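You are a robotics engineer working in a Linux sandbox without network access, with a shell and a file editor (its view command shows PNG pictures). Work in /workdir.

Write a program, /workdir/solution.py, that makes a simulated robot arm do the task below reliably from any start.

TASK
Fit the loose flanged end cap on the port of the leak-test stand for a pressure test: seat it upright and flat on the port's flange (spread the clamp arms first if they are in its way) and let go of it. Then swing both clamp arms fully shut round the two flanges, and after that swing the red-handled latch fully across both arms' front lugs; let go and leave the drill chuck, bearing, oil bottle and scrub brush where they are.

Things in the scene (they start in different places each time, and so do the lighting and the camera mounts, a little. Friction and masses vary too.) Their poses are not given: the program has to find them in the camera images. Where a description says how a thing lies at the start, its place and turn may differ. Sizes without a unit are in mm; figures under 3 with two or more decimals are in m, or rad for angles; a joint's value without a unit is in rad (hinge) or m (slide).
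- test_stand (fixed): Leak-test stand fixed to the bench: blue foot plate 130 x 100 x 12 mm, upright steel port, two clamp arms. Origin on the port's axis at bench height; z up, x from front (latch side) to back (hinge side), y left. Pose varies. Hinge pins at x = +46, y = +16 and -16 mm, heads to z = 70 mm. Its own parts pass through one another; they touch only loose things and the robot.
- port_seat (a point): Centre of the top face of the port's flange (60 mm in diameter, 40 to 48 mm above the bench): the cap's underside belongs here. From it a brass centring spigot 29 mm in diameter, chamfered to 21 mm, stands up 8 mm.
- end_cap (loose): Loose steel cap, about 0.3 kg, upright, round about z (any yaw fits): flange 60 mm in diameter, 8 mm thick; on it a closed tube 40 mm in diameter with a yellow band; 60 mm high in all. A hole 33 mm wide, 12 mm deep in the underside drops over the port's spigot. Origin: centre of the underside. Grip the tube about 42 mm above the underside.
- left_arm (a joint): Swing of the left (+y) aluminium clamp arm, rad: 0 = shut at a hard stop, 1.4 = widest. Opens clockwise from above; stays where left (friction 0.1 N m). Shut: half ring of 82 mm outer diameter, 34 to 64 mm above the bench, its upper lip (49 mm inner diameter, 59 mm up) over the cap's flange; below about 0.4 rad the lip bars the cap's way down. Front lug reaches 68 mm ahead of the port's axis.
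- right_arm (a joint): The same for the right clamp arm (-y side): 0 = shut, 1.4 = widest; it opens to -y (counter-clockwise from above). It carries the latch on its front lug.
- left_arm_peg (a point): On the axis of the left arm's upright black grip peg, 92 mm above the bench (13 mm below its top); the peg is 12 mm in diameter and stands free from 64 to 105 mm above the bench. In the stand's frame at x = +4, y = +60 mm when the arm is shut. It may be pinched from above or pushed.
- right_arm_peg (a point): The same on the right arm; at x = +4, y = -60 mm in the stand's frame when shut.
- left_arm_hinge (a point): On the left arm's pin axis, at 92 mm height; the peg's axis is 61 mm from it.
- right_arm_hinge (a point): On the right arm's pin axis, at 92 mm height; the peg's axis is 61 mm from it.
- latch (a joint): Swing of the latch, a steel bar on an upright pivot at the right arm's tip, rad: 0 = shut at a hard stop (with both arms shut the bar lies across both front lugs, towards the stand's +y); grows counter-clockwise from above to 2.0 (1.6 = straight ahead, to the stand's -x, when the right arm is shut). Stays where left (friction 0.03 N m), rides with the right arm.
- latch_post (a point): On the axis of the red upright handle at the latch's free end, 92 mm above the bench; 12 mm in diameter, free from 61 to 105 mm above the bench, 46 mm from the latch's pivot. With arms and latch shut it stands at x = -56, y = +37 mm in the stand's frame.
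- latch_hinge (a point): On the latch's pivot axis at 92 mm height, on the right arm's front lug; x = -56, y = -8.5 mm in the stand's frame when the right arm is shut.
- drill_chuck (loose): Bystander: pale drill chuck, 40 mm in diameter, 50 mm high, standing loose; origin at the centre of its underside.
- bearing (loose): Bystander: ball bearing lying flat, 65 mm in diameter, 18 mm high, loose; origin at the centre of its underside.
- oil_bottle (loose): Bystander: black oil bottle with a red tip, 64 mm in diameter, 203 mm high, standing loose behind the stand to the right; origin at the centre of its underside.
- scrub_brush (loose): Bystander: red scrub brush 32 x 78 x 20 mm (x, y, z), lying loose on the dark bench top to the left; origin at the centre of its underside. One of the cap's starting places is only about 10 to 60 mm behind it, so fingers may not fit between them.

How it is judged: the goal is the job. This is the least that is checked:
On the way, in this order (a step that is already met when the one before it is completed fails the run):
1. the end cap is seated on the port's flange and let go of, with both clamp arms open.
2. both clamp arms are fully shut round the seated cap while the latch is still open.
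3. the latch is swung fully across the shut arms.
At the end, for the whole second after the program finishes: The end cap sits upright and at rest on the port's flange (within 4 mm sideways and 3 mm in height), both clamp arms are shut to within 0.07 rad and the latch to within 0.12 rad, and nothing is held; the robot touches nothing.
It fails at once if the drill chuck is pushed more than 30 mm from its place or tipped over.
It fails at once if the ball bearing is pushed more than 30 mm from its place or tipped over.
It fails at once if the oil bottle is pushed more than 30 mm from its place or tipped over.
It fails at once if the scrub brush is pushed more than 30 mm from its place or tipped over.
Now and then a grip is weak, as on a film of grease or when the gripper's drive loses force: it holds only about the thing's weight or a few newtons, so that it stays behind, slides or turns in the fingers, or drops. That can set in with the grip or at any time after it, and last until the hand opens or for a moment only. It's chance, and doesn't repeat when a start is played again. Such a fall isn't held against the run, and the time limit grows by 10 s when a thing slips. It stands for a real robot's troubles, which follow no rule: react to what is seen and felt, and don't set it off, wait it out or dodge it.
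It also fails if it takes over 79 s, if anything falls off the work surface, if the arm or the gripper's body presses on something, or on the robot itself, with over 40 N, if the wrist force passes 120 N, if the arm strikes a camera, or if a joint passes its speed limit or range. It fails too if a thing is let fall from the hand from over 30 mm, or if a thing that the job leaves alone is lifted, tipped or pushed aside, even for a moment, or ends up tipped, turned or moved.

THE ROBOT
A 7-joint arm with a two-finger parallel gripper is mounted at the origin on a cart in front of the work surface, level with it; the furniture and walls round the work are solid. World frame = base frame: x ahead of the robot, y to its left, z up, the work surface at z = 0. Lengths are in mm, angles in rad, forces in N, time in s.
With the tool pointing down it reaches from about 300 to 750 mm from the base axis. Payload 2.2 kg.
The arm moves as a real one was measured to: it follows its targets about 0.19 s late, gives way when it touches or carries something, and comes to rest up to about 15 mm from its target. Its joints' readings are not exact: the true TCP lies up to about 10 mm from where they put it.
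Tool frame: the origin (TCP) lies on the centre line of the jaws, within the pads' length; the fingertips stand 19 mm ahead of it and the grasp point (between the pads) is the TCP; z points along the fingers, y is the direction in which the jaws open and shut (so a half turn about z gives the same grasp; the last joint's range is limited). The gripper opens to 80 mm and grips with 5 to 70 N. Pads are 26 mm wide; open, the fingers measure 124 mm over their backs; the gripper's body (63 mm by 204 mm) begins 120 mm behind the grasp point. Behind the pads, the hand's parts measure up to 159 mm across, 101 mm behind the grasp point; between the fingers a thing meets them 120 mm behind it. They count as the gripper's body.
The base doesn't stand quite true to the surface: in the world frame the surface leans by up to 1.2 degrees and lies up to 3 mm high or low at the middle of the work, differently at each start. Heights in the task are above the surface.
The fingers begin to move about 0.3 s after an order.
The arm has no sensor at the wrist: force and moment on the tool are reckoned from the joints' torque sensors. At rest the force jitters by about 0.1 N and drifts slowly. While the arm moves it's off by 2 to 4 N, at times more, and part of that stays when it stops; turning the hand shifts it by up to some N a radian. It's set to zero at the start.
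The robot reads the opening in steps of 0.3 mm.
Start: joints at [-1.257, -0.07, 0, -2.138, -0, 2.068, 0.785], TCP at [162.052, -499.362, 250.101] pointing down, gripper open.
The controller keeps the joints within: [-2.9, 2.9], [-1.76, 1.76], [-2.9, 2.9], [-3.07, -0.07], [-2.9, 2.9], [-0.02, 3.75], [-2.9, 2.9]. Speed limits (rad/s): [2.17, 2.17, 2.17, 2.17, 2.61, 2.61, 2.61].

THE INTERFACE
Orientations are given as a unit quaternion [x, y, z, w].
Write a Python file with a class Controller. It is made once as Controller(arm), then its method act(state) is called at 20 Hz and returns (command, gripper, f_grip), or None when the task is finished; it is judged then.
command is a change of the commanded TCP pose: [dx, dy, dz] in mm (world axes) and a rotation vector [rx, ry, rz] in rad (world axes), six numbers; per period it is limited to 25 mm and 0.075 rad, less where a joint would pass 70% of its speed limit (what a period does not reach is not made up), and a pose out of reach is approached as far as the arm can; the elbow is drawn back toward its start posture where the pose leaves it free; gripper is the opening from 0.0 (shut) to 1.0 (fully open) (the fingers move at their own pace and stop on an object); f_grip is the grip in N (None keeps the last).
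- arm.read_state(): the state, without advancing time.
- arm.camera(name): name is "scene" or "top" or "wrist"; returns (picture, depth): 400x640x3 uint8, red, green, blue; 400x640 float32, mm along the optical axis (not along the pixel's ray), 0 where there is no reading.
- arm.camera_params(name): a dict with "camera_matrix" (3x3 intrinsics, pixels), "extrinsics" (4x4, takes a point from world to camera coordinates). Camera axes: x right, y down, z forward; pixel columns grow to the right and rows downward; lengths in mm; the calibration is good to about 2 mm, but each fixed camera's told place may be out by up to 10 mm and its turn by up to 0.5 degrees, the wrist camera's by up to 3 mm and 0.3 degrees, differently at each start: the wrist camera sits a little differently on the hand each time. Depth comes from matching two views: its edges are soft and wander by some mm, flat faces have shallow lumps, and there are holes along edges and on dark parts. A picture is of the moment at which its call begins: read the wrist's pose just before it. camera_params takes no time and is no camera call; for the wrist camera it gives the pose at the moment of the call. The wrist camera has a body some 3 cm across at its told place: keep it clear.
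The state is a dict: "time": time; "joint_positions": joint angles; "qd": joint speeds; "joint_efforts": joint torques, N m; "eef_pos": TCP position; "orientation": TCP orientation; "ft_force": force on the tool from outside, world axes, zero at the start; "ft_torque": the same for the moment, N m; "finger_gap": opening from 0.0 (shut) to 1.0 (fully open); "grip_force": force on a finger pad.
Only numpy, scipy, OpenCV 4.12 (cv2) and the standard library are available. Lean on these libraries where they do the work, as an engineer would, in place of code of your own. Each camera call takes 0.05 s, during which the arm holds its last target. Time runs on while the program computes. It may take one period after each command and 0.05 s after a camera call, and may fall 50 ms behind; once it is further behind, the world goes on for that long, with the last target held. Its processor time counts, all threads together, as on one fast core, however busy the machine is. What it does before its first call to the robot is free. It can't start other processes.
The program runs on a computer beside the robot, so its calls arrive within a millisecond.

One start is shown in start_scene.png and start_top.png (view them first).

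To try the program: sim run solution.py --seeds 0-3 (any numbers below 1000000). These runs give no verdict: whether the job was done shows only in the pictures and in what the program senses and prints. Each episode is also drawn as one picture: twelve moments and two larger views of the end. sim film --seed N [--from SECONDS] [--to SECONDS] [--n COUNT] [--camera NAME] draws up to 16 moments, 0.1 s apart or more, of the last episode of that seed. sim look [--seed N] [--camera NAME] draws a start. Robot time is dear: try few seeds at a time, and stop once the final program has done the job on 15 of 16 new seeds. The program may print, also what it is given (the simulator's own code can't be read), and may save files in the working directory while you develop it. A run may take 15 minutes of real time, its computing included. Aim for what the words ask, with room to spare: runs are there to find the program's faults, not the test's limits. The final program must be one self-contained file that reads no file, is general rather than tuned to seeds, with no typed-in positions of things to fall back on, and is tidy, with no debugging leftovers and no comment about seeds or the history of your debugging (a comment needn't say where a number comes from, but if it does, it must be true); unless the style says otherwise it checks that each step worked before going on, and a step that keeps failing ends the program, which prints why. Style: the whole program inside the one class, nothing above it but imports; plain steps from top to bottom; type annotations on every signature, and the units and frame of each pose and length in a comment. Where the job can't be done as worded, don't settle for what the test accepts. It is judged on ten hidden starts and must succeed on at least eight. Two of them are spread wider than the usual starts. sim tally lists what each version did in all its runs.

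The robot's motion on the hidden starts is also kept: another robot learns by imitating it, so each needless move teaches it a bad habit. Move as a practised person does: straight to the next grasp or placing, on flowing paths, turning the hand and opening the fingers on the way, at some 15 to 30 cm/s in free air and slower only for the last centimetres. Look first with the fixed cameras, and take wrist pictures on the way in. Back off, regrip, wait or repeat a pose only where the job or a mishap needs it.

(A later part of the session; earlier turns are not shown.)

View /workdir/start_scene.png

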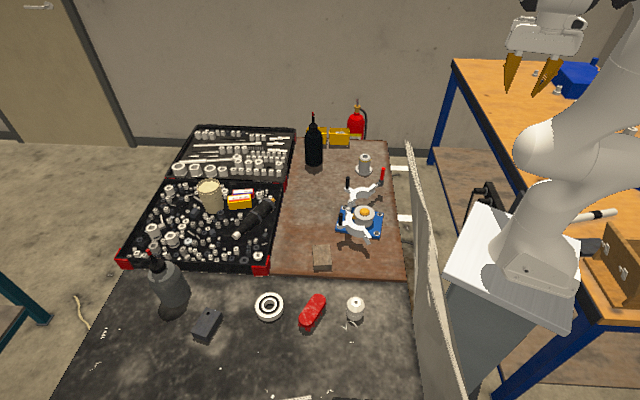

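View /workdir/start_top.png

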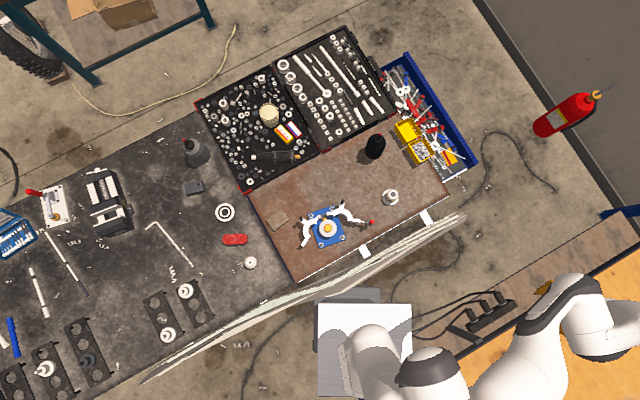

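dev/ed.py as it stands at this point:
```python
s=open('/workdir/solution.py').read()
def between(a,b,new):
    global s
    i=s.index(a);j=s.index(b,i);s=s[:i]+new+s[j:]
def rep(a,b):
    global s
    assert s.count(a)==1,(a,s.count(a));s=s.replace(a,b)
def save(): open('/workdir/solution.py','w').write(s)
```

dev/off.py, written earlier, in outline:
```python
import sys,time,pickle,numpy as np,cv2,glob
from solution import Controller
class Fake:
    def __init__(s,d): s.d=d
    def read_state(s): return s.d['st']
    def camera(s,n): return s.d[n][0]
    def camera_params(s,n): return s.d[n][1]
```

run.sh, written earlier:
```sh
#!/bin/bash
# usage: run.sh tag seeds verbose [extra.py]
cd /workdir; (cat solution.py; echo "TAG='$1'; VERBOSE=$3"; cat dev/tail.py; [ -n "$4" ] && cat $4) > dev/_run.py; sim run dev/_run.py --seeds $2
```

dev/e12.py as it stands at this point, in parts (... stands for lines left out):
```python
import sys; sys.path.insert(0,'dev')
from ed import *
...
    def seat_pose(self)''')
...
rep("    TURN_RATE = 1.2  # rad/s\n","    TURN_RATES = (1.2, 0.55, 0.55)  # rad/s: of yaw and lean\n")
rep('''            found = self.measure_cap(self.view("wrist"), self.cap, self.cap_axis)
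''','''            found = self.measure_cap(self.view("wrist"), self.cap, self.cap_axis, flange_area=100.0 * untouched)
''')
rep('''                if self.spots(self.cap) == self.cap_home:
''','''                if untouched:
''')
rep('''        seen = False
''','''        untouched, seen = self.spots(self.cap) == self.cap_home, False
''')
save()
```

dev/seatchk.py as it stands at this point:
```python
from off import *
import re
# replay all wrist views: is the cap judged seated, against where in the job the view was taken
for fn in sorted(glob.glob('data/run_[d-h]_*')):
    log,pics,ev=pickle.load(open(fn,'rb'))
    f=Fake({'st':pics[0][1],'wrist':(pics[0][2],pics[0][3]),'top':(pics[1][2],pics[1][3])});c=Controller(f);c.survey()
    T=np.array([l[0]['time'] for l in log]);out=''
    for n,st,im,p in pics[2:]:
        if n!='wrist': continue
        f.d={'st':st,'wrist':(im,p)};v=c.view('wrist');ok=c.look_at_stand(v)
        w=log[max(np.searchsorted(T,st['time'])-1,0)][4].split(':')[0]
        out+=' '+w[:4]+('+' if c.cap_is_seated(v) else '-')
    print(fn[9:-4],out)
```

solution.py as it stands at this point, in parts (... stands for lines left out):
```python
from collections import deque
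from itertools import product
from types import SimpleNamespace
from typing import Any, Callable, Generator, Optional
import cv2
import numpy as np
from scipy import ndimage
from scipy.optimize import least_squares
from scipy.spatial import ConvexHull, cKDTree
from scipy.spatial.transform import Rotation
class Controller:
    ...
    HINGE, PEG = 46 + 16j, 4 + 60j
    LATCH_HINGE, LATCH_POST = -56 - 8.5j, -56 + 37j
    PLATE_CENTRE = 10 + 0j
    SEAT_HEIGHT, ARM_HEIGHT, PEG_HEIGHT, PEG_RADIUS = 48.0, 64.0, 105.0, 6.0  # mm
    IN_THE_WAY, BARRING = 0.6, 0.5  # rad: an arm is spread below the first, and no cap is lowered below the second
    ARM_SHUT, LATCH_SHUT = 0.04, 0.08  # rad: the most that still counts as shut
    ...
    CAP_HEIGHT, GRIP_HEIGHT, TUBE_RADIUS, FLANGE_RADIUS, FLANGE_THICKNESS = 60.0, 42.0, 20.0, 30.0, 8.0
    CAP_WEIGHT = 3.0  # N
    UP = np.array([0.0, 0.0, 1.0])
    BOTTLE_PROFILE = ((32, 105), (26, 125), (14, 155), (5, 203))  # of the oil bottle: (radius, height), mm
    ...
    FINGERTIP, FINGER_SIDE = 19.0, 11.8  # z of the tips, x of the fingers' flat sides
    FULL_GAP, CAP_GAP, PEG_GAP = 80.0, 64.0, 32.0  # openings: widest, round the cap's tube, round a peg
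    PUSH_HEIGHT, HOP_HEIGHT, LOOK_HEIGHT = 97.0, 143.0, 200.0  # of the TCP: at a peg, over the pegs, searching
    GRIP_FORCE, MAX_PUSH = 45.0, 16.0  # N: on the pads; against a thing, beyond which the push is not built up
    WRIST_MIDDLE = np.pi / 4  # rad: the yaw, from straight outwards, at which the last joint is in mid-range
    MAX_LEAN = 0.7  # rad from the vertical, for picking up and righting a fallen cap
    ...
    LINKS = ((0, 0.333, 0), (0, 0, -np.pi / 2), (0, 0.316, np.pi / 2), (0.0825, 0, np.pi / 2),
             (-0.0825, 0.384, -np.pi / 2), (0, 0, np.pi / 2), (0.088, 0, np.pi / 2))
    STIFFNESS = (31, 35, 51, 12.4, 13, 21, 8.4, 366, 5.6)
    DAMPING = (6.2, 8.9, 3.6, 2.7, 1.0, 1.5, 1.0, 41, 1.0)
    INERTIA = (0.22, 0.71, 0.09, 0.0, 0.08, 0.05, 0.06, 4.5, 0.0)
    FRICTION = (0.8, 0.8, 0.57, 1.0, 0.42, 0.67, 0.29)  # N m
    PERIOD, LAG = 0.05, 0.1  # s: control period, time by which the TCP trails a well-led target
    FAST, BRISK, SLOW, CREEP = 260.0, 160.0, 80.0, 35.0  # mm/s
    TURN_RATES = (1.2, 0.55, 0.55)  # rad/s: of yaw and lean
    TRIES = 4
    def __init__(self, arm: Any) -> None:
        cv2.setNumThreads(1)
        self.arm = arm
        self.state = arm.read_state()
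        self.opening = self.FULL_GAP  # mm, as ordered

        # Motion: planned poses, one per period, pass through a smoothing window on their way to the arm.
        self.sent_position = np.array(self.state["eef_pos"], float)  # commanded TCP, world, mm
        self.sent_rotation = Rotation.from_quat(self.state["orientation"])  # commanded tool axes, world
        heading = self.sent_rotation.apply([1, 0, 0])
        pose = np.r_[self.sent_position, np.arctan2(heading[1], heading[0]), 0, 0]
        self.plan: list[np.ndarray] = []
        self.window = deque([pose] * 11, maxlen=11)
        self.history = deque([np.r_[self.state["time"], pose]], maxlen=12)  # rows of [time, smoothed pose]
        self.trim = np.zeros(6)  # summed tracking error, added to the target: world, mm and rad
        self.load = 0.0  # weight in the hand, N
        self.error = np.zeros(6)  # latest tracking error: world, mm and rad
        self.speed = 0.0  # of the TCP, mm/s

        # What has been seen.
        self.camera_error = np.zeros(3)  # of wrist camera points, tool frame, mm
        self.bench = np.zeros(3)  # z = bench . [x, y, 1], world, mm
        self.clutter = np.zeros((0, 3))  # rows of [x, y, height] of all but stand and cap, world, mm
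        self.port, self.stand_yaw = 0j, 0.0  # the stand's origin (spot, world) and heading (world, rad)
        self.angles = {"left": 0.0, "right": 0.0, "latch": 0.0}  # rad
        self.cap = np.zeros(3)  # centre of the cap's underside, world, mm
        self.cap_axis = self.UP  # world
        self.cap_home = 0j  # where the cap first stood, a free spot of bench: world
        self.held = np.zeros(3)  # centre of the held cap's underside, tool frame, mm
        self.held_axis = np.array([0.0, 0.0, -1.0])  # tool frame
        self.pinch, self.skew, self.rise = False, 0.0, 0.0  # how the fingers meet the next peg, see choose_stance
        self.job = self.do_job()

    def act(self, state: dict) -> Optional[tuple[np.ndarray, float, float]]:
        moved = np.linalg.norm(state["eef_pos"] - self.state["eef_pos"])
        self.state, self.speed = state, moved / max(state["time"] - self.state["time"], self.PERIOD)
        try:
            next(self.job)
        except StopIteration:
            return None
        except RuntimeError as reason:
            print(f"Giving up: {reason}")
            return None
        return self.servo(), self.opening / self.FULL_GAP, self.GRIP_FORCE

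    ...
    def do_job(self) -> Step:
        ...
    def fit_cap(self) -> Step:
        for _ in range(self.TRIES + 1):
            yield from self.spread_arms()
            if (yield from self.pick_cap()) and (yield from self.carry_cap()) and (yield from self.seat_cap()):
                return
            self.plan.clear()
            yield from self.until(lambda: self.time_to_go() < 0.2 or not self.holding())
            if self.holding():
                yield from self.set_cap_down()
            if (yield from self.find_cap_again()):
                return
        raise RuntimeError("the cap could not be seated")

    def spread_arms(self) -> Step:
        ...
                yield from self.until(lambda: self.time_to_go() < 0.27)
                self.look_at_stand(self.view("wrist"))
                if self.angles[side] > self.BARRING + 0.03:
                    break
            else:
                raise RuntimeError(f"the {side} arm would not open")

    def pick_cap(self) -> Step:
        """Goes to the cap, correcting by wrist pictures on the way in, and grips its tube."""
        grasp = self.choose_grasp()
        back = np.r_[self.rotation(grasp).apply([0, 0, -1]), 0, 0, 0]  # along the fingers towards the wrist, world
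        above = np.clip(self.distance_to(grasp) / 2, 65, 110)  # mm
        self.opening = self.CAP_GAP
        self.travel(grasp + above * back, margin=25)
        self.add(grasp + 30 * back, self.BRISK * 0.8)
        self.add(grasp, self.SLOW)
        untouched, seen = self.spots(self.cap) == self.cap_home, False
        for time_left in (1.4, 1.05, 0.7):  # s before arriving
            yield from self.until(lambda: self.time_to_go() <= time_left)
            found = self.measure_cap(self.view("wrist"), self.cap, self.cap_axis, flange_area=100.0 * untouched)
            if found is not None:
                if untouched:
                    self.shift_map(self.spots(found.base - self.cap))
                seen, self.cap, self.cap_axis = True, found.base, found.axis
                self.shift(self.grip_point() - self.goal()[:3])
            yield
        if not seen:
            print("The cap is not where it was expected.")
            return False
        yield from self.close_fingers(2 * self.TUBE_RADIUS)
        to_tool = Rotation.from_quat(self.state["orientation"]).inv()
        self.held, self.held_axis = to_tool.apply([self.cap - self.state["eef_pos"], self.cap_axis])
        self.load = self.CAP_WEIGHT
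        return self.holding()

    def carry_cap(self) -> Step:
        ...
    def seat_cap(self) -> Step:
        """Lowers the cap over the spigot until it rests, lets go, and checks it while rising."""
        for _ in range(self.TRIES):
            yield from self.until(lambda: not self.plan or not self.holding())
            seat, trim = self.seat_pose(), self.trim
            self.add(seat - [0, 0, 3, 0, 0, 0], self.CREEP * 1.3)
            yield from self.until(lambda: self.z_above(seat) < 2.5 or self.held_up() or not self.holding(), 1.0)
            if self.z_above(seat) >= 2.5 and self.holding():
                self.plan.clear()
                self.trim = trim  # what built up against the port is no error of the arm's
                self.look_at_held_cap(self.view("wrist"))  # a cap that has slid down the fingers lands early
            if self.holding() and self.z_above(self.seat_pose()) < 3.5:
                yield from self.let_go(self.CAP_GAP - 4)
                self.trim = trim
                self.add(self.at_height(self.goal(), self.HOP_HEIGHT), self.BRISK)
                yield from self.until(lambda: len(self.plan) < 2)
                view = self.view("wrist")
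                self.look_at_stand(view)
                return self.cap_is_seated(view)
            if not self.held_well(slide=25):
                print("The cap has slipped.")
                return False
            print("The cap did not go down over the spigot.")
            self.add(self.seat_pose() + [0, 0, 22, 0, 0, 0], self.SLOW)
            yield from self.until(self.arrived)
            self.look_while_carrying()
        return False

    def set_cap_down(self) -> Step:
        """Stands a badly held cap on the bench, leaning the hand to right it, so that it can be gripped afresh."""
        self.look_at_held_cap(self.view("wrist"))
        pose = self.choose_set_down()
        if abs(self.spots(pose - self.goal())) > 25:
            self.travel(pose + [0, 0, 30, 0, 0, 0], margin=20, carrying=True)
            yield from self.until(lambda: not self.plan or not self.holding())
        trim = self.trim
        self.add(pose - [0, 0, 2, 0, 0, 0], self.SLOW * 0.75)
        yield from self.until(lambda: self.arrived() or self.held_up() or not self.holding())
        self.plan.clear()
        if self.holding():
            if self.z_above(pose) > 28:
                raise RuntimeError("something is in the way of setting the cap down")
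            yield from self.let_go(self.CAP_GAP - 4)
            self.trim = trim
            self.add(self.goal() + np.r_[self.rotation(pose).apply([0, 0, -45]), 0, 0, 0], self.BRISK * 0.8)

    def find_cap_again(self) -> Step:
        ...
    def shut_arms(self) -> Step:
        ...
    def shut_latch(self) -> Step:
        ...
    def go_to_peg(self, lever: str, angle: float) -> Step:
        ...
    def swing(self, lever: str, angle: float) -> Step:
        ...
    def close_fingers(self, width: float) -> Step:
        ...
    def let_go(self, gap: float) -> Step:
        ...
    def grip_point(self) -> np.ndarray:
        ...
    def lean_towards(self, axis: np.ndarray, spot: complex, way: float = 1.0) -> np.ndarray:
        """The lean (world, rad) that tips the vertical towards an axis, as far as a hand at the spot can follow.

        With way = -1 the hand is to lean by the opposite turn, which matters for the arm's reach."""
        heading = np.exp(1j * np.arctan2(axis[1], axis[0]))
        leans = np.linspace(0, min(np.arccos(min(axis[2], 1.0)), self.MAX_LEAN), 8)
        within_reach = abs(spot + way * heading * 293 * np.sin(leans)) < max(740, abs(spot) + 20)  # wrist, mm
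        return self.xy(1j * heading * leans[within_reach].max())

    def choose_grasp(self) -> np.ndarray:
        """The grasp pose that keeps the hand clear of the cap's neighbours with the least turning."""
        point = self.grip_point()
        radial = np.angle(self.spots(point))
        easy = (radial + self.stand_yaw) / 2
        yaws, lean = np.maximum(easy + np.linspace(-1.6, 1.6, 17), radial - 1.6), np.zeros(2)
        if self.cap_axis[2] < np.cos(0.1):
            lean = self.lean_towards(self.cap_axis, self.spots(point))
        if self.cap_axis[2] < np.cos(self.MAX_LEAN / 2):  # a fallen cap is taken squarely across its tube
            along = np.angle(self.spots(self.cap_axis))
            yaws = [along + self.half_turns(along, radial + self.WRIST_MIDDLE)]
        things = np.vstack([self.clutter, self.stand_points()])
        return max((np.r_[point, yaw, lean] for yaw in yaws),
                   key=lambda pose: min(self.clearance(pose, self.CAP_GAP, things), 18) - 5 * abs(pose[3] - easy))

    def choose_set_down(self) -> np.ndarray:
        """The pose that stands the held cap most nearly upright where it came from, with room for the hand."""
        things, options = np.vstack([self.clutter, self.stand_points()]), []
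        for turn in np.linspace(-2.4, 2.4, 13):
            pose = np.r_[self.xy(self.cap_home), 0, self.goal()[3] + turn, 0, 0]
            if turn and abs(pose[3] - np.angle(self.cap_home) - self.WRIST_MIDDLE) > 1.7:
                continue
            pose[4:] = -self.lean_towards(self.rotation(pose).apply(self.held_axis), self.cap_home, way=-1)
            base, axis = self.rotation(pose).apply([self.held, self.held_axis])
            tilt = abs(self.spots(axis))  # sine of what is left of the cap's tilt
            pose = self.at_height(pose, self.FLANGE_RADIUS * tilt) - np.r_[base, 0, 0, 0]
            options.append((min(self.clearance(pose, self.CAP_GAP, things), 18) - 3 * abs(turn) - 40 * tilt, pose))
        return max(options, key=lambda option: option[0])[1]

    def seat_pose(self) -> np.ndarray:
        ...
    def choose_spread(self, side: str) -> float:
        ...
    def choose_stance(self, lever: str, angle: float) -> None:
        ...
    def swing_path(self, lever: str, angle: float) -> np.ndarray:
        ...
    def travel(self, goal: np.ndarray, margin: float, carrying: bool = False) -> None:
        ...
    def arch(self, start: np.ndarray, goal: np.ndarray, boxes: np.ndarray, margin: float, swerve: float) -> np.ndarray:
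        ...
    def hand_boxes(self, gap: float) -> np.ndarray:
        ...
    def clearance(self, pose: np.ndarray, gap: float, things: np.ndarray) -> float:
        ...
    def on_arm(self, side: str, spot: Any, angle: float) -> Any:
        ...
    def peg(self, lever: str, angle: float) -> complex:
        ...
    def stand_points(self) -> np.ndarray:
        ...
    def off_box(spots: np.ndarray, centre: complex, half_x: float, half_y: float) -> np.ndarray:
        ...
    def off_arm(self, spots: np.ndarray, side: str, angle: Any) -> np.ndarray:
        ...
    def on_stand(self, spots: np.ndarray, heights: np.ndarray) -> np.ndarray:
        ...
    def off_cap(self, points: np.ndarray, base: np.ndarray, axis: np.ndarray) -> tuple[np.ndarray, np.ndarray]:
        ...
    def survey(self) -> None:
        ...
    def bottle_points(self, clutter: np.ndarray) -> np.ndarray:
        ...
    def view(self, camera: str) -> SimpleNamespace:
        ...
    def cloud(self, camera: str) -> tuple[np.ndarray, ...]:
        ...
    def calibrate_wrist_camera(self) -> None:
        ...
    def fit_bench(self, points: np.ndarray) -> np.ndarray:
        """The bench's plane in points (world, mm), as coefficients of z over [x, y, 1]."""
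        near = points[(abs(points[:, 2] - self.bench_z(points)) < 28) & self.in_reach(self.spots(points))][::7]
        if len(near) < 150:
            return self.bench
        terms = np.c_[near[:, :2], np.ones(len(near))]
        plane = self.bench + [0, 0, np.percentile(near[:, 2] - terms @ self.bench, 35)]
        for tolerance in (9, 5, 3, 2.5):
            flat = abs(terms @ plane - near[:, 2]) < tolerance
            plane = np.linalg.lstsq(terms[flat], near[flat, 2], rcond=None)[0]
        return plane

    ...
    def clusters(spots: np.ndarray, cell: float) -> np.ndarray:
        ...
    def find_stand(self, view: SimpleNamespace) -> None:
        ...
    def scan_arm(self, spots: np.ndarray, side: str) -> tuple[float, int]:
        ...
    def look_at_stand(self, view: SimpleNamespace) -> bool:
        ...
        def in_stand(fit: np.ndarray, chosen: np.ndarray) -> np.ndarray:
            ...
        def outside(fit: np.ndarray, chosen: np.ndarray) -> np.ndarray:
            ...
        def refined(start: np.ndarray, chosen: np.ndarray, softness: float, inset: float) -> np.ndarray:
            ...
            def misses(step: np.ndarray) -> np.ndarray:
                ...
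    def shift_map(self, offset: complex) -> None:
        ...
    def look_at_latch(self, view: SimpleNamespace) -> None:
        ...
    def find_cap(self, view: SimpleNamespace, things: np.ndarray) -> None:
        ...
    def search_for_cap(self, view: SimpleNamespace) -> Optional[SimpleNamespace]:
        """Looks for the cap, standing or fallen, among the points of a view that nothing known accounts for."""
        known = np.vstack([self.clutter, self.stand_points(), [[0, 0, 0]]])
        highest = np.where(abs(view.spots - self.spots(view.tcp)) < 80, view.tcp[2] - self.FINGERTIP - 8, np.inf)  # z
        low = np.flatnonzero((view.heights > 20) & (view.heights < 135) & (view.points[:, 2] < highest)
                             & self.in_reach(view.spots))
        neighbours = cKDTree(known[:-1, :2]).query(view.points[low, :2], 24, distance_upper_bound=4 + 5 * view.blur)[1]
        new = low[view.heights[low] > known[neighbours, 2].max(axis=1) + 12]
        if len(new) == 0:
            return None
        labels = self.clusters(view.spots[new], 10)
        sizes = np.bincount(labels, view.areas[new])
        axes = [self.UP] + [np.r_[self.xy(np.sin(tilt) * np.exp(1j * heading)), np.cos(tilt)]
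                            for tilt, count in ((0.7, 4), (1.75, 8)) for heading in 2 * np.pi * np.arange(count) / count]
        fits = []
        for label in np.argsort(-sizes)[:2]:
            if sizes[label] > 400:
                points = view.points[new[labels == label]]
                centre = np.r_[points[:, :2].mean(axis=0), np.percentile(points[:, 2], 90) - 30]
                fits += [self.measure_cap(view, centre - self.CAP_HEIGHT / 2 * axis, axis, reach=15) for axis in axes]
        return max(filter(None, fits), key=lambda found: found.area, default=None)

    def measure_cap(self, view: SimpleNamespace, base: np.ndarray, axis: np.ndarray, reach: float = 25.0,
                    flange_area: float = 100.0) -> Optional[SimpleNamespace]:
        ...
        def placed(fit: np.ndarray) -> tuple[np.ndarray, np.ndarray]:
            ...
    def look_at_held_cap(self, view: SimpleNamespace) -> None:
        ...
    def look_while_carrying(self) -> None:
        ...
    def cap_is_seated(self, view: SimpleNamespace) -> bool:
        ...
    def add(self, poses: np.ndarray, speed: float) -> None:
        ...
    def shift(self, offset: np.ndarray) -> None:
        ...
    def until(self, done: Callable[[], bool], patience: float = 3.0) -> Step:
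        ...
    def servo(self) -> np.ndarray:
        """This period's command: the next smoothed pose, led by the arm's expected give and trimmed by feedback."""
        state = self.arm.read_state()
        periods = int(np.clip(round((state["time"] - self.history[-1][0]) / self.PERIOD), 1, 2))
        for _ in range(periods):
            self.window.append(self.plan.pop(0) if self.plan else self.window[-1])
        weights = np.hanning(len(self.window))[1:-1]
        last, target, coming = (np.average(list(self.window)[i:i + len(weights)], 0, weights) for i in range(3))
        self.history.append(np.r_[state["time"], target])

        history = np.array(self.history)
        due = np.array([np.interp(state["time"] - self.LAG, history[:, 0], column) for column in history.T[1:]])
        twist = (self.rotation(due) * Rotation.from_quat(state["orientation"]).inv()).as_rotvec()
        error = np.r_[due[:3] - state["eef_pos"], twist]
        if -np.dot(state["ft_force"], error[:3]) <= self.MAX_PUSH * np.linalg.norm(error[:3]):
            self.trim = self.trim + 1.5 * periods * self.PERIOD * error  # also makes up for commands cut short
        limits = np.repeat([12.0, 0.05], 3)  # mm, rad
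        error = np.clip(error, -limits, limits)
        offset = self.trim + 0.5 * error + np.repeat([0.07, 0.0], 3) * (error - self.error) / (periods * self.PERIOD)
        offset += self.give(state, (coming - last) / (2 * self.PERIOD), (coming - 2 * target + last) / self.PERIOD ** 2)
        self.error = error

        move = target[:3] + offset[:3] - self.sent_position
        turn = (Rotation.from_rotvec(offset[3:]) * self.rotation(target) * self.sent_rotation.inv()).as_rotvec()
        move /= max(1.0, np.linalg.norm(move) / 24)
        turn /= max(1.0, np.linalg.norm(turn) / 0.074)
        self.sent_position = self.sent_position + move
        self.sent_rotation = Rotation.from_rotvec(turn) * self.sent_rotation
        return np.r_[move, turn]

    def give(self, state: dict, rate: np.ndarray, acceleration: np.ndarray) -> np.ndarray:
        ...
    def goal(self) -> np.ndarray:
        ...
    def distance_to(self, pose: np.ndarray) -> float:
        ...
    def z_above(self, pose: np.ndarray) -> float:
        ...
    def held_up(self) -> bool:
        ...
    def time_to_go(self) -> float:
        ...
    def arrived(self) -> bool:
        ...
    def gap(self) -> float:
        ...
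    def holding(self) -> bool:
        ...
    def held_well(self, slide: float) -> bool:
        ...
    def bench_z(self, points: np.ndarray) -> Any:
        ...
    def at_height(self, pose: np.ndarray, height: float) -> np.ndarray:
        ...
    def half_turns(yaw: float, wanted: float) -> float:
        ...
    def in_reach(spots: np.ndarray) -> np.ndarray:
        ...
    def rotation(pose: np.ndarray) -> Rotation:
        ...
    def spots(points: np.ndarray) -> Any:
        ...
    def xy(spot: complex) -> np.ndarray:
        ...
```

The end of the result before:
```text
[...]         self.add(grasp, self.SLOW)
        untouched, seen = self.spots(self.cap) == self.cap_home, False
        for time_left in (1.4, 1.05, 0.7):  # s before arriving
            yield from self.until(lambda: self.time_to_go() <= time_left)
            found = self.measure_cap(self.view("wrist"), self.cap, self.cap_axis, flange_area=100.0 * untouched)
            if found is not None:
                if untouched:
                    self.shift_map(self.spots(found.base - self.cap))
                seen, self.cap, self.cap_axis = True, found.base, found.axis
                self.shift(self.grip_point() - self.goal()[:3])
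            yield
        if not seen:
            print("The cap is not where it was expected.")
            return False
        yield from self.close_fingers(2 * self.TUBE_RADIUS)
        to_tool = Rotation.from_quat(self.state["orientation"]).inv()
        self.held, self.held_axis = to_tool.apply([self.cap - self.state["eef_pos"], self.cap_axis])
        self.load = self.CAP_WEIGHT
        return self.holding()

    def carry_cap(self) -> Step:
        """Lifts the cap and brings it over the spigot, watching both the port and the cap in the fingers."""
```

```bash
cd /workdir && cat > dev/e13.py <<'EOF'
import sys; sys.path.insert(0,'dev')
from ed import *
rep("        untouched, seen = self.spots(self.cap) == self.cap_home, False\n","        seen = False\n")
rep('''    def pick_cap(self) -> Step:
        """Goes to the cap, correcting by wrist pictures on the way in, and grips its tube."""
''','''    def pick_cap(self, untouched: bool) -> Step:
        """Goes to the cap, correcting by wrist pictures on the way in, and grips its tube.

        An untouched cap is known only from afar: it has to show its flange, and it corrects the rest of the map."""
''')
rep('''        for _ in range(self.TRIES + 1):
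            yield from self.spread_arms()
            if (yield from self.pick_cap()) and (yield from self.carry_cap()) and (yield from self.seat_cap()):
                return
''','''        for attempt in range(self.TRIES + 1):
            yield from self.spread_arms()
            gripped = yield from self.pick_cap(untouched=attempt == 0)
            if gripped and (yield from self.carry_cap()) and (yield from self.seat_cap()):
                return
''')
save()
EOF
python3 dev/e13.py; export OPENBLAS_NUM_THREADS=1; rm -f old/*; mv data/*_g_* old/
dev/run.sh g 23,26 1 dev/f_stand.py | grep -v "stand True\|stand False\|held \["; dev/run.sh h 27 1 dev/f_stay.py | grep -v "stand True\|stand False\|held \["; sim tally | tail -3
```

```text
seed 23: ran (35.26 s, 0.66 s of it while the program computed)
  peaks (forces smoothed over 0.04 s; joint_speed as a share of its limit): {'wrist_N': 8.26, 'joint_speed': 0.65}
  printed:
    start (530+149j) -0.25 {'left': 0.87, 'right': 1.03, 'latch': 1.28} [651.  -92.6   0.5] [-0.7  0.5  0. ]
     2.73 cap guess [651.  -92.6   0.5] -> (array([ 659.1, -102.9,   13.1]), array([-0.2,  2. ]), 1520) tcp [ 600.6 -133.4  163.1]
     3.03 cap guess [ 659.1 -102.9   13.1] -> (array([ 657.4, -100.8,   13.4]), array([-1.1,  2. ]), 1747) tcp [649.  -97.4 149.1]
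     3.43 cap guess [ 657.4 -100.8   13.4] -> (array([658.2, -99.6,  13.3]), array([-1.4,  2. ]), 1745) tcp [ 655.2 -102.3  102. ]
     4.88 cap guess [659.3 -96.9  40.8] -> (array([658.7, -98.8,  13.5]), array([-0.9,  2.4]), 1628) tcp [657.9 -96.9  81. ]
    The cap has slipped.
     5.68 cap guess [537.1 142.4  51.7] -> None tcp [635.8 -86.2 156.2]
     5.68 search 1.5 namespace(base=array([ 658.7, -101. ,   14.1]), axis=array([-0.,  0.,  1.]), area=np.float64(1691.111616324103))
     5.82 cap guess [ 658.7 -101.    14.1] -> (array([ 658.1, -100.6,   14. ]), array([-1.1,  2.1]), 1690) tcp [635.8 -85.2 155.9]
     6.07 cap guess [ 658.1 -100.6   14. ] -> (array([ 658.1, -100.6,   13.9]), array([-1.3,  2.4]), 1734) tcp [638.1 -87.4 154.7]
     6.47 cap guess [ 658.1 -100.6   13.9] -> (array([657.8, -98.3,  13.5]), array([-1.2,  2.1]), 1761) tcp [657.4 -99.2 106.4]
     7.97 cap guess [658.1 -97.4  42.8] -> (array([658.2, -96.3,  42.7]), array([-0.5,  1.6]), 1538) tcp [657.7 -96.6  83.9]
    FAULT at 8.52 [587. -34. 162.] 183
     8.72 cap guess [559.1  -3.7 129.5] -> (array([559. ,  -4. , 129.6]), array([0.6, 2.2]), 1542) tcp [558.6  -3.3 170.6]
     9.02 cap guess [543.   58.5 129.3] -> None tcp [542.5  59.3 170.3]
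    The cap has slipped.
     9.62 cap guess [537.5 151.2  57.2] -> None tcp [537.7 145.2 148.8]
     9.62 search 1.5 namespace(base=array([477.1,  10.5,  41.2]), axis=array([ 0.4, -0.9, -0.2]), area=np.float64(1912.1767502496723))
    11.97 cap guess [477.1  10.5  41.2] -> (array([470.6,   1.4,  34.7]), array([ 25.2, -50.6]), 2015) tcp [524.1 -59.4 130.6]
    12.28 cap guess [470.6   1.4  34.7] -> (array([470.4,   1.4,  33. ]), array([ 25.3, -50.6]), 2164) tcp [516.6 -86.7 115.5]
    12.68 cap guess [470.4   1.4  33. ] -> (array([470.5,   2.7,  33.5]), array([ 24.8, -50.9]), 2118) tcp [503.8 -63.9  75.4]
    The cap is askew in the fingers.
    14.28 cap guess [469.5   4.3  67.4] -> (array([469.4,   5.6,  67.2]), array([ 23.1, -51.7]), 1837) tcp [486.3 -32.   69.4]
    18.98 cap guess [537.5 151.2  52. ] -> None tcp [647.1 -90.2 138.4]
    18.98 search 1.5 namespace(base=array([ 676.4, -105.6,   14.3]), axis=array([-0.,  0.,  1.]), area=np.float64(1706.617612608076))
    19.81 cap guess [ 676.4 -105.6   14.3] -> (array([ 677.2, -104.4,   14.4]), array([-0.7,  1.6]), 1729) tcp [655.8 -89.3 143.2]
    20.11 cap guess [ 677.2 -104.4   14.4] -> (array([ 677.2, -103.8,   14.3]), array([-0.7,  1. ]), 1759) tcp [666.7 -96.1 132.6]
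    20.51 cap guess [ 677.2 -103.8   14.3] -> (array([ 677.9, -102.4,   14.2]), array([-1.3,  1.2]), 1786) tcp [ 680.4 -103.4  107.9]
    22.01 cap guess [ 678.5 -103.8   44.5] -> (array([ 678.7, -103.3,   44.5]), array([-0.1,  1.1]), 1606) tcp [ 678.4 -102.5   85.2]
    22.91 cap guess [573.8  -3.7 156.2] -> (array([573.6,  -3.7, 156.2]), array([-0.8, -0.1]), 1575) tcp [573.2  -3.8 196.9]
    23.21 cap guess [546.   63.6 141.4] -> (array([545.9,  63.7, 141.4]), array([-0.9, -0.8]), 1599) tcp [545.5  63.3 182. ]
    23.46 cap guess [535.4 122.6 122.5] -> (array([535.6, 122.8, 122.5]), array([-0.6, -0.8]), 1589) tcp [535.1 122.  163.1]
    24.96 cap guess [537.4 152.   57.3] -> (array([536.3, 152.9,  57.5]), array([-0.7,  0.9]), 1887) tcp [538.3 149.1  99.9]
    33.81 cap guess [535.6 151.8  58.3] -> (array([536. , 151. ,  58.5]), array([-1.8,  0.6]), 1095) tcp [467.8 199.9 143.8]
    Done: cap seated, arms and latch shut.
    data/run_g_530_149.pkl end {'left': -0.001, 'right': -0.001, 'latch': 0.009}
seed 26: stopped at 32.13 s: the arm or the gripper's body pressed on something with over 40 N (32.13 s, 1.25 s of it while the program computed)
  peaks (forces smoothed over 0.04 s; joint_speed as a share of its limit): {'wrist_N': 117.27, 'joint_speed': 0.97}
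  printed:
    start (444+115j) 0.15 {'left': 0.97, 'right': 0.94, 'latch': 1.55} [ 600.2 -100.4   -6.9] [-2.2 -0.6  0. ]
     2.58 cap guess [ 600.2 -100.4   -6.9] -> (array([ 617.6, -117.1,    4.7]), array([-0.8,  1.1]), 1751) tcp [ 552.6 -144.2  156.6]
     2.88 cap guess [ 617.6 -117.1    4.7] -> (array([ 616.6, -117.1,    4.7]), array([-0.2,  1.5]), 1691) tcp [ 602.3 -106.9  143. ]
     3.28 cap guess [ 616.6 -117.1    4.7] -> (array([ 617.6, -114.5,    4.6]), array([-0.3,  1.2]), 1808) tcp [ 615.  -118.    93.3]
     4.73 cap guess [ 616.6 -112.4   28.5] -> (array([ 616.2, -112.4,   28.2]), array([-0.3, -0.7]), 1553) tcp [ 616.7 -112.8   69.1]
    FAULT at 5.28 [572. -45. 145.] 183
     5.38 cap guess [555.7 -29.2 114.5] -> (array([555.7, -29.1, 114.5]), array([ 0.1, -0.1]), 1577) tcp [556.3 -28.9 155.4]
     5.68 cap guess [518.6  31.1 123.3] -> (array([518.7,  30.7, 118. ]), array([-0.8,  0.4]), 1615) tcp [518.8  31.2 164.2]
    The cap has slipped.
     6.38 cap guess [463.6 104.7  50.9] -> None tcp [463.5 102.5 141.9]
     6.38 search 1.5 None
     6.48 search 4.0 namespace(base=array([325.9,  33.7,  -2.6]), axis=array([-0.4, -0.2,  0.9]), area=np.float64(2249.7624861629665))
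     7.70 cap guess [463.1  99.8  51.8] -> None tcp [357.1  43.  195.1]
     7.70 search 1.5 namespace(base=array([331.7,  23.1,  -1.3]), axis=array([-0.4, -0.2,  0.9]), area=np.float64(2243.331422998274))
     8.80 cap guess [331.7  23.1  -1.3] -> (array([327.2,  22.6,  -1.9]), array([-22.1, -12. ]), 1593) tcp [300.5  42.2 190.4]
     9.10 cap guess [327.2  22.6  -1.9] -> (array([323.4,  21.6,  -3.3]), array([-21.7, -11.1]), 1554) tcp [289.3  37.7 189.7]
     9.50 cap guess [323.4  21.6  -3.3] -> (array([322.9,  24.4,  -4.3]), array([-21.4, -12. ]), 1930) tcp [319.5   7.4 149.7]
    12.05 cap guess [326.3  19.8  20.3] -> (array([329.7,  20.7,  20.5]), array([-22., -10.]), 1590) tcp [309.1  11.9  56.9]
    12.65 cap guess [347.7  21.8  55.3] -> (array([348.5,  22. ,  55.3]), array([-22.2,  -7.8]), 1572) tcp [327.6  14.5  92.2]
    12.95 cap guess [374.9  23.7  58.1] -> (array([375.1,  23.8,  58.2]), array([-17.9,  -4.4]), 1580) tcp [357.   19.3  97. ]
    13.20 cap guess [397.3  44.7  64.9] -> (array([397.1,  45.4,  64.8]), array([-15. ,  -2.8]), 1556) tcp [381.   41.7 104.6]
    14.40 cap guess [459.  100.7  48.3] -> None tcp [413.8  70.6  75.2]
    14.65 cap guess [458.8 100.8  48.3] -> None tcp [420.9  61.8  91.7]
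    14.65 search 1.5 namespace(base=array([422.6,  80.9,  42.7]), axis=array([-0.9,  0.1, -0.4]), area=np.float64(952.9212926550374))
    15.93 cap guess [422.6  80.9  42.7] -> (array([421. ,  84.6,  43. ]), array([-51.3,   6.4]), 1650) tcp [374.5 100.1 109.9]
    16.23 cap guess [421.   84.6  43. ] -> (array([420.1,  86.7,  42.7]), array([-51.4,   6.2]), 1827) tcp [360.7  77.8 105.2]
    16.63 cap guess [420.1  86.7  42.7] -> (array([420.6,  87.2,  42.4]), array([-51.3,   7.2]), 1835) tcp [348.7  91.3  74.2]
    The cap is askew in the fingers.
    18.18 cap guess [417.1  87.2  80.4] -> (array([416.8,  89. ,  79.6]), array([-51.5,   6.9]), 1671) tcp [374.5  94.8  61.6]
    23.73 cap guess [458.8 100.8  47.5] -> None tcp [ 453.4 -111.8   16.8]
    23.73 search 1.5 None
    23.83 search 4.0 namespace(base=array([-301.1, -252.9,   32. ]), axis=array([ 0.7,  0.6, -0.3]), area=np.float64(1125.1408481744402))
    27.96 cap guess [458.8 100.8  92.7] -> None tcp [-125.2 -309.5  210.8]
    27.96 search 1.5 None
    28.14 search 4.0 None
    28.24 search 4.0 None
    29.19 cap guess [458.8 100.8 160.3] -> None tcp [-229.9 -272.3  209. ]
    29.19 search 1.5 None
    29.38 search 4.0 None
    29.48 search 4.0 namespace(base=array([230.8, -56.9, 170.4]), axis=array([0.8, 0.5, 0.3]), area=np.float64(1815.8318755228815))
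seed 23 drawn, picture: /workdir/pics/film_83_23.png
seed 26 drawn, picture: /workdir/pics/film_83_26.png
2 run
seed 27: ran (22.22 s, 0.33 s of it while the program computed)
  peaks (forces smoothed over 0.04 s; joint_speed as a share of its limit): {'wrist_N': 9.05, 'joint_speed': 0.54}
  printed:
    start (538+32j) -0.11 {'left': 1.09, 'right': 1.04, 'latch': 1.12} [496.5 214.2   3. ] [0.2 2.2 0. ]
     3.31 cap guess [496.5 214.2   3. ] -> (array([500.5, 212.7,   5.5]), array([-1.6, -0.6]), 1678) tcp [469.9 140.6 164.6]
     3.61 cap guess [500.5 212.7   5.5] -> (array([500.3, 212.6,   5.6]), array([-1.7, -0.4]), 1771) tcp [493.8 203.4 152.4]
     4.01 cap guess [500.3 212.6   5.6] -> (array([499.4, 214.2,   5.5]), array([-1.8, -0.3]), 1775) tcp [499.4 208.6 101.4]
    FAULT at 5.06 [498. 213.  46.] 186
     5.51 cap guess [500.4 213.8  30.5] -> (array([496.5, 215.7,   6.6]), array([ 0.7, -1.1]), 1744) tcp [499.4 212.8  70.6]
    The cap has slipped.
     6.06 cap guess [537.7  34.9  53.8] -> None tcp [503.8 195.6 133.7]
     6.06 search 1.5 namespace(base=array([501.4, 213. ,   5.6]), axis=array([-0., -0.,  1.]), area=np.float64(1756.4214922362485))
     7.33 cap guess [501.4 213.    5.6] -> (array([499.8, 214.6,   5.8]), array([-1.4, -0. ]), 1795) tcp [501.3 206.4 126.8]
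     7.62 cap guess [499.8 214.6   5.8] -> (array([499.8, 215.3,   5.8]), array([-1.7, -0.1]), 1786) tcp [501.1 210.  120.1]
     8.03 cap guess [499.8 215.3   5.8] -> (array([499.8, 216.5,   5.8]), array([-1.6, -0.4]), 1773) tcp [497.1 213.7  97.9]
     9.53 cap guess [499.6 215.7  35.3] -> (array([498.5, 216. ,  35.1]), array([-1.1, -0.1]), 1562) tcp [499.1 215.7  77. ]
     9.78 cap guess [500.9 197.3  71.8] -> (array([501.1, 197.8,  71.8]), array([-0.8, -0.1]), 1582) tcp [501.6 197.1 113.6]
    10.07 cap guess [515.4 127.1  88.3] -> (array([515.6, 127.1,  88.3]), array([-0.7, -0.1]), 1568) tcp [516.3 126.6 130.2]
    10.32 cap guess [525.5  73.6  89.5] -> (array([525.4,  73.7,  89.5]), array([-0.7, -0.6]), 1548) tcp [526.3  73.  131.4]
    11.82 cap guess [540.8  31.   52.1] -> (array([540.3,  32. ,  52.2]), array([-1.6,  0.1]), 1830) tcp [539.3  32.7  96. ]
    20.77 cap guess [539.3  30.2  53.3] -> (array([540.1,  30.2,  53.4]), array([-2.1, -0.8]), 1076) tcp [464.9  68.7 139.3]
    Done: cap seated, arms and latch shut.
    data/run_h_538_32.pkl end {'left': -0.001, 'right': -0.001, 'latch': 0.006}
seed 27 drawn, picture: /workdir/pics/film_84_27.png
1 run
version 16, dev/_run.py: 2 runs, on seeds 23,26; peak wrist force 117 N, highest fall 55 mm, largest shift of a thing to be left alone 0 mm
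version 17, dev/_run.py: 1 runs, on seeds 27; peak wrist force 9 N, highest fall 1 mm, largest shift of a thing to be left alone 0 mm
The program as it stands hasn't run.
```

```bash
cd /workdir && sim film --seed 26 --from 9 --to 24 --n 16 --camera scene; export OPENBLAS_NUM_THREADS=1; python3 - <<'EOF'
import sys; sys.path.insert(0,'dev')
from off import *
log,pics,ev=pickle.load(open('old/run_g_444_115.pkl','rb'))
f=Fake({'st':pics[0][1],'wrist':(pics[0][2],pics[0][3]),'top':(pics[1][2],pics[1][3])});c=Controller(f);c.survey()
v=c.view('top')
I=np.zeros((900,1500,3),np.uint8)
def px(p): return int(500-p[1]*.7),int(700-p[0]*.7)
for off,P in ((0,c.clutter),(700,np.c_[v.points[:,:2],v.heights])):
  for p in P[np.argsort(P[:,2])]:
    col=cv2.applyColorMap(np.uint8([[np.clip(p[2]*.8+30,0,255)]]),cv2.COLORMAP_JET)[0,0].tolist() if p[2]>-20 else (60,60,60)
    x,y=px(p)
    if 0<x<800 or off==0: cv2.circle(I,(x+off,y),2,col,-1)
  cv2.circle(I,(px((0,0))[0]+off,700),8,(255,255,255),2);cv2.circle(I,(px((332,23))[0]+off,px((332,23))[1]),20,(255,255,255),1)
cv2.imwrite('pics/m.png',I)
m=(abs(v.spots-(280+0j))<120)&(v.heights>20);print(np.percentile(v.heights[m],[5,25,50,75,95,100]))
EOF
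```

View /workdir/pics/m.png

```text
picture: /workdir/pics/part_2_26.png
[23.23 35.99 51.75 66.71 84.31 97.44]
```

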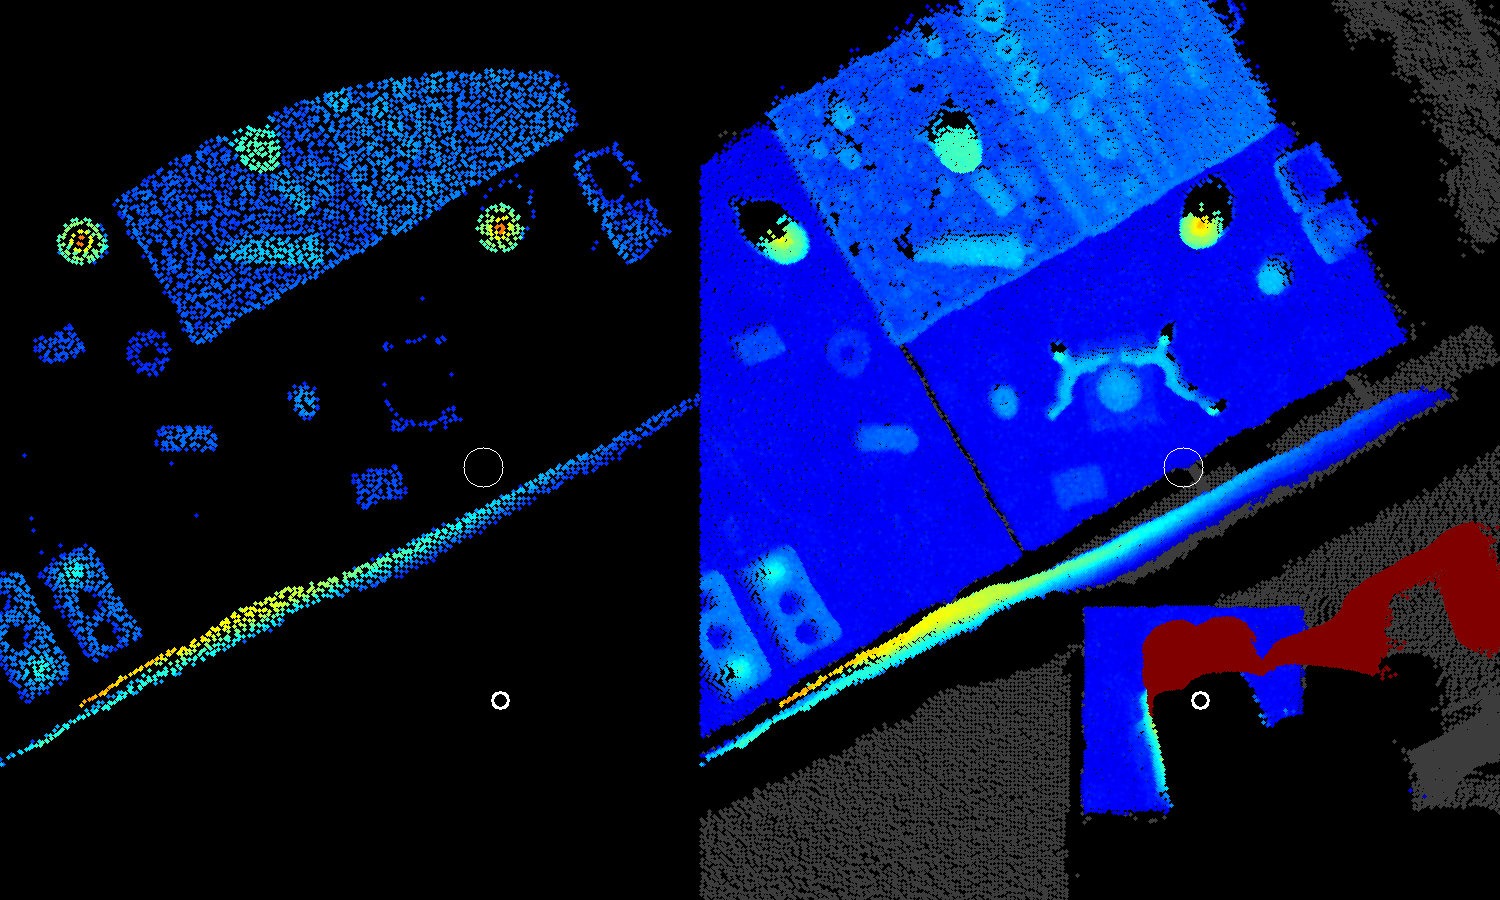

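View /workdir/pics/part_2_26.png

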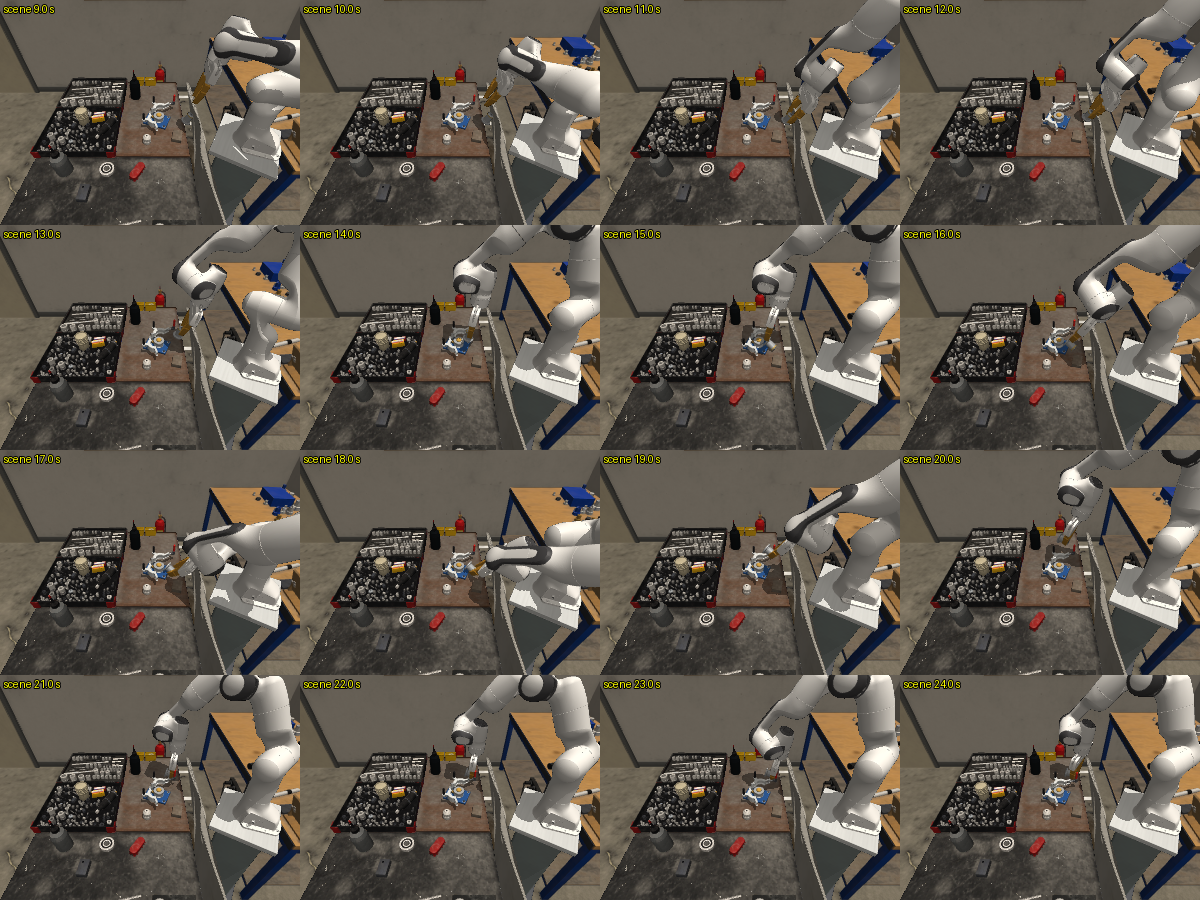

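```bash
cd /workdir && cat > dev/e14.py <<'EOF'
import sys; sys.path.insert(0,'dev')
from ed import *
rep('''        within_reach = abs(spot + way * heading * 293 * np.sin(leans)) < max(740, abs(spot) + 20)  # wrist, mm
''','''        wrist = abs(spot + way * heading * 293 * np.sin(leans))  # from the base axis, mm
        within_reach = (wrist > min(340, abs(spot) - 10)) & (wrist < max(740, abs(spot) + 10))
''')
between("        return max((np.r_[point, yaw, lean] for yaw in yaws),","    def choose_set_down",'''        poses = [np.r_[point, yaw, share * lean] for yaw in yaws for share in ((1, 0.5, 0) if lean.any() else (0,))]
        return max(poses, key=lambda pose: min(self.clearance(pose, self.CAP_GAP, things), 18)
                   - 5 * abs(pose[3] - easy) + 15 * np.hypot(*pose[4:]))

''')
rep('''        for _ in range(periods):
            self.window.append(self.plan.pop(0) if self.plan else self.window[-1])
''','''        for _ in range(periods):  # the plan waits for a hand that has strayed from it
            self.window.append(self.plan.pop(0) if self.plan and not self.astray else self.window[-1])
''')
rep('''        limits = np.repeat([12.0, 0.05], 3)  # mm, rad
''','''        strayed = np.linalg.norm(error[:3]) > 20 or np.linalg.norm(twist) > 0.2
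        self.astray = self.astray + periods * self.PERIOD if strayed else 0.0
        if self.astray > 3:
            raise RuntimeError("the hand cannot follow its path")
        limits = np.repeat([12.0, 0.05], 3)  # mm, rad
''')
rep('''        self.speed = 0.0  # of the TCP, mm/s
''','''        self.astray = 0.0  # for how long that error has been large, s
        self.speed = 0.0  # of the TCP, mm/s
''')
rep('''            next(self.job)
        except StopIteration:''','''            next(self.job)
            return self.servo(), self.opening / self.FULL_GAP, self.GRIP_FORCE
        except StopIteration:''')
rep('''            return None
        return self.servo(), self.opening / self.FULL_GAP, self.GRIP_FORCE
''','''            return None
''')
rep('''            yield from self.until(lambda: not self.plan or not self.holding())
            seat, trim''','''            yield from self.until(lambda: not self.plan or self.held_up() or not self.holding())
            seat, trim''')
rep('''                             & self.in_reach(view.spots))
''','''                             & self.in_reach(view.spots) & (abs(view.spots - (self.port + self.cap_home) / 2) < 420))
''')
rep('''            plane = np.linalg.lstsq(terms[flat], near[flat, 2], rcond=None)[0]
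        return plane
''','''            plane = np.linalg.lstsq(terms[flat], near[flat, 2], rcond=None)[0]
        return plane if np.hypot(plane[0], plane[1]) < 0.06 else self.bench
''')
save()
EOF
python3 dev/e14.py; export OPENBLAS_NUM_THREADS=1
python3 - <<'EOF'
import pickle,glob,numpy as np
from scipy.spatial.transform import Rotation as R
import sys; sys.path.insert(0,'.')
from solution import Controller
for fn in sorted(glob.glob('data/run_[d-h]_*')):
    log,pics,ev=pickle.load(open(fn,'rb'));H=np.array([l[1] for l in log]);E=[]
    for l in log:
        st=l[0];due=np.array([np.interp(st['time']-.1,H[:,0],H[:,j]) for j in range(1,7)])
        E.append((np.linalg.norm(due[:3]-st['eef_pos']),(Controller.rotation(due)*R.from_quat(st['orientation']).inv()).magnitude()))
    E=np.array(E);print(fn,E.max(0).round(2),[ (round(log[k][0]['time'],1),log[k][4]) for k in E.argmax(0)],pickle.load(open(fn.replace('run_','map_'),'rb'))[1].round(3))
EOF
```

```text
data/run_d_497_-19.pkl [8.83 0.03] [(17.7, 'push:319'), (15.4, 'go_behind:296')] [ 0.01 -0.02  4.74]
data/run_d_514_132.pkl [10.19  0.03] [(19.7, 'push:319'), (17.5, 'go_behind:296')] [ 0.029 -0.013 -5.353]
data/run_d_529_78.pkl [10.41  0.03] [(14.3, 'push:319'), (15.5, 'go_behind:296')] [ 0.016  0.01  -5.953]
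data/run_d_531_-9.pkl [8.92 0.03] [(15.4, 'push:319'), (16.7, 'go_behind:296')] [ 0.022 -0.017 -5.444]
data/run_d_536_116.pkl [10.42  0.03] [(18.6, 'push:319'), (16.5, 'go_behind:296')] [ 0.022  0.007 -5.534]
data/run_d_542_63.pkl [10.65  0.03] [(18.9, 'push:319'), (19.0, 'shut_latch:277')] [ 0.023 -0.019 -8.958]
data/run_d_571_26.pkl [9.53 0.03] [(19.5, 'push:319'), (17.4, 'go_behind:296')] [ 0.007 -0.006  1.399]
data/run_d_575_52.pkl [14.34  0.03] [(14.4, 'push:319'), (15.6, 'go_behind:296')] [2.000e-03 2.000e-03 3.065e+00]
data/run_e_410_70.pkl [11.11  0.03] [(17.8, 'push:325'), (15.2, 'go_behind:302')] [ 3.000e-02  1.000e-03 -9.718e+00]
data/run_e_432_11.pkl [9.68 0.03] [(24.1, 'push:325'), (18.2, 'go_behind:302')] [ 0.01  -0.011 -2.463]
data/run_e_489_101.pkl [10.04  0.03] [(16.3, 'push:325'), (14.0, 'go_behind:302')] [ 0.007 -0.007  4.402]
data/run_e_544_-3.pkl [9.75 0.03] [(14.6, 'push:325'), (15.1, 'go_behind:302')] [ 3.00e-03  1.00e-03 -3.28e+00]
data/run_e_569_51.pkl [64.48  0.22] [(31.7, 'go_behind:302'), (31.7, 'go_behind:305')] [ 0.004 -0.006  0.314]
data/run_f_517_87.pkl [10.    0.03] [(14.6, 'swing:328'), (15.9, 'go_to_peg:299')] [ 0.009 -0.01  -1.326]
data/run_f_544_-3.pkl [8.99 0.03] [(11.6, 'swing:328'), (17.3, 'go_to_peg:299')] [ 3.000e-03  1.000e-03 -3.226e+00]
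data/run_f_560_103.pkl [9.99 0.03] [(15.8, 'swing:328'), (13.6, 'go_to_peg:299')] [ 1.80e-02  1.00e-03 -7.26e+00]
data/run_f_569_51.pkl [9.75 0.03] [(19.7, 'swing:328'), (7.8, 'carry_cap:182')] [ 0.007 -0.002 -0.219]
data/run_g_530_149.pkl [14.24  0.07] [(9.3, 'find_cap_again:256'), (12.6, 'pick_cap:160')] [ 0.021 -0.017  1.497]
data/run_h_538_32.pkl [10.59  0.03] [(20.2, 'swing:344'), (7.6, 'pick_cap:160')] [ 3.1000e-02  1.0000e-03 -1.1148e+01]
```

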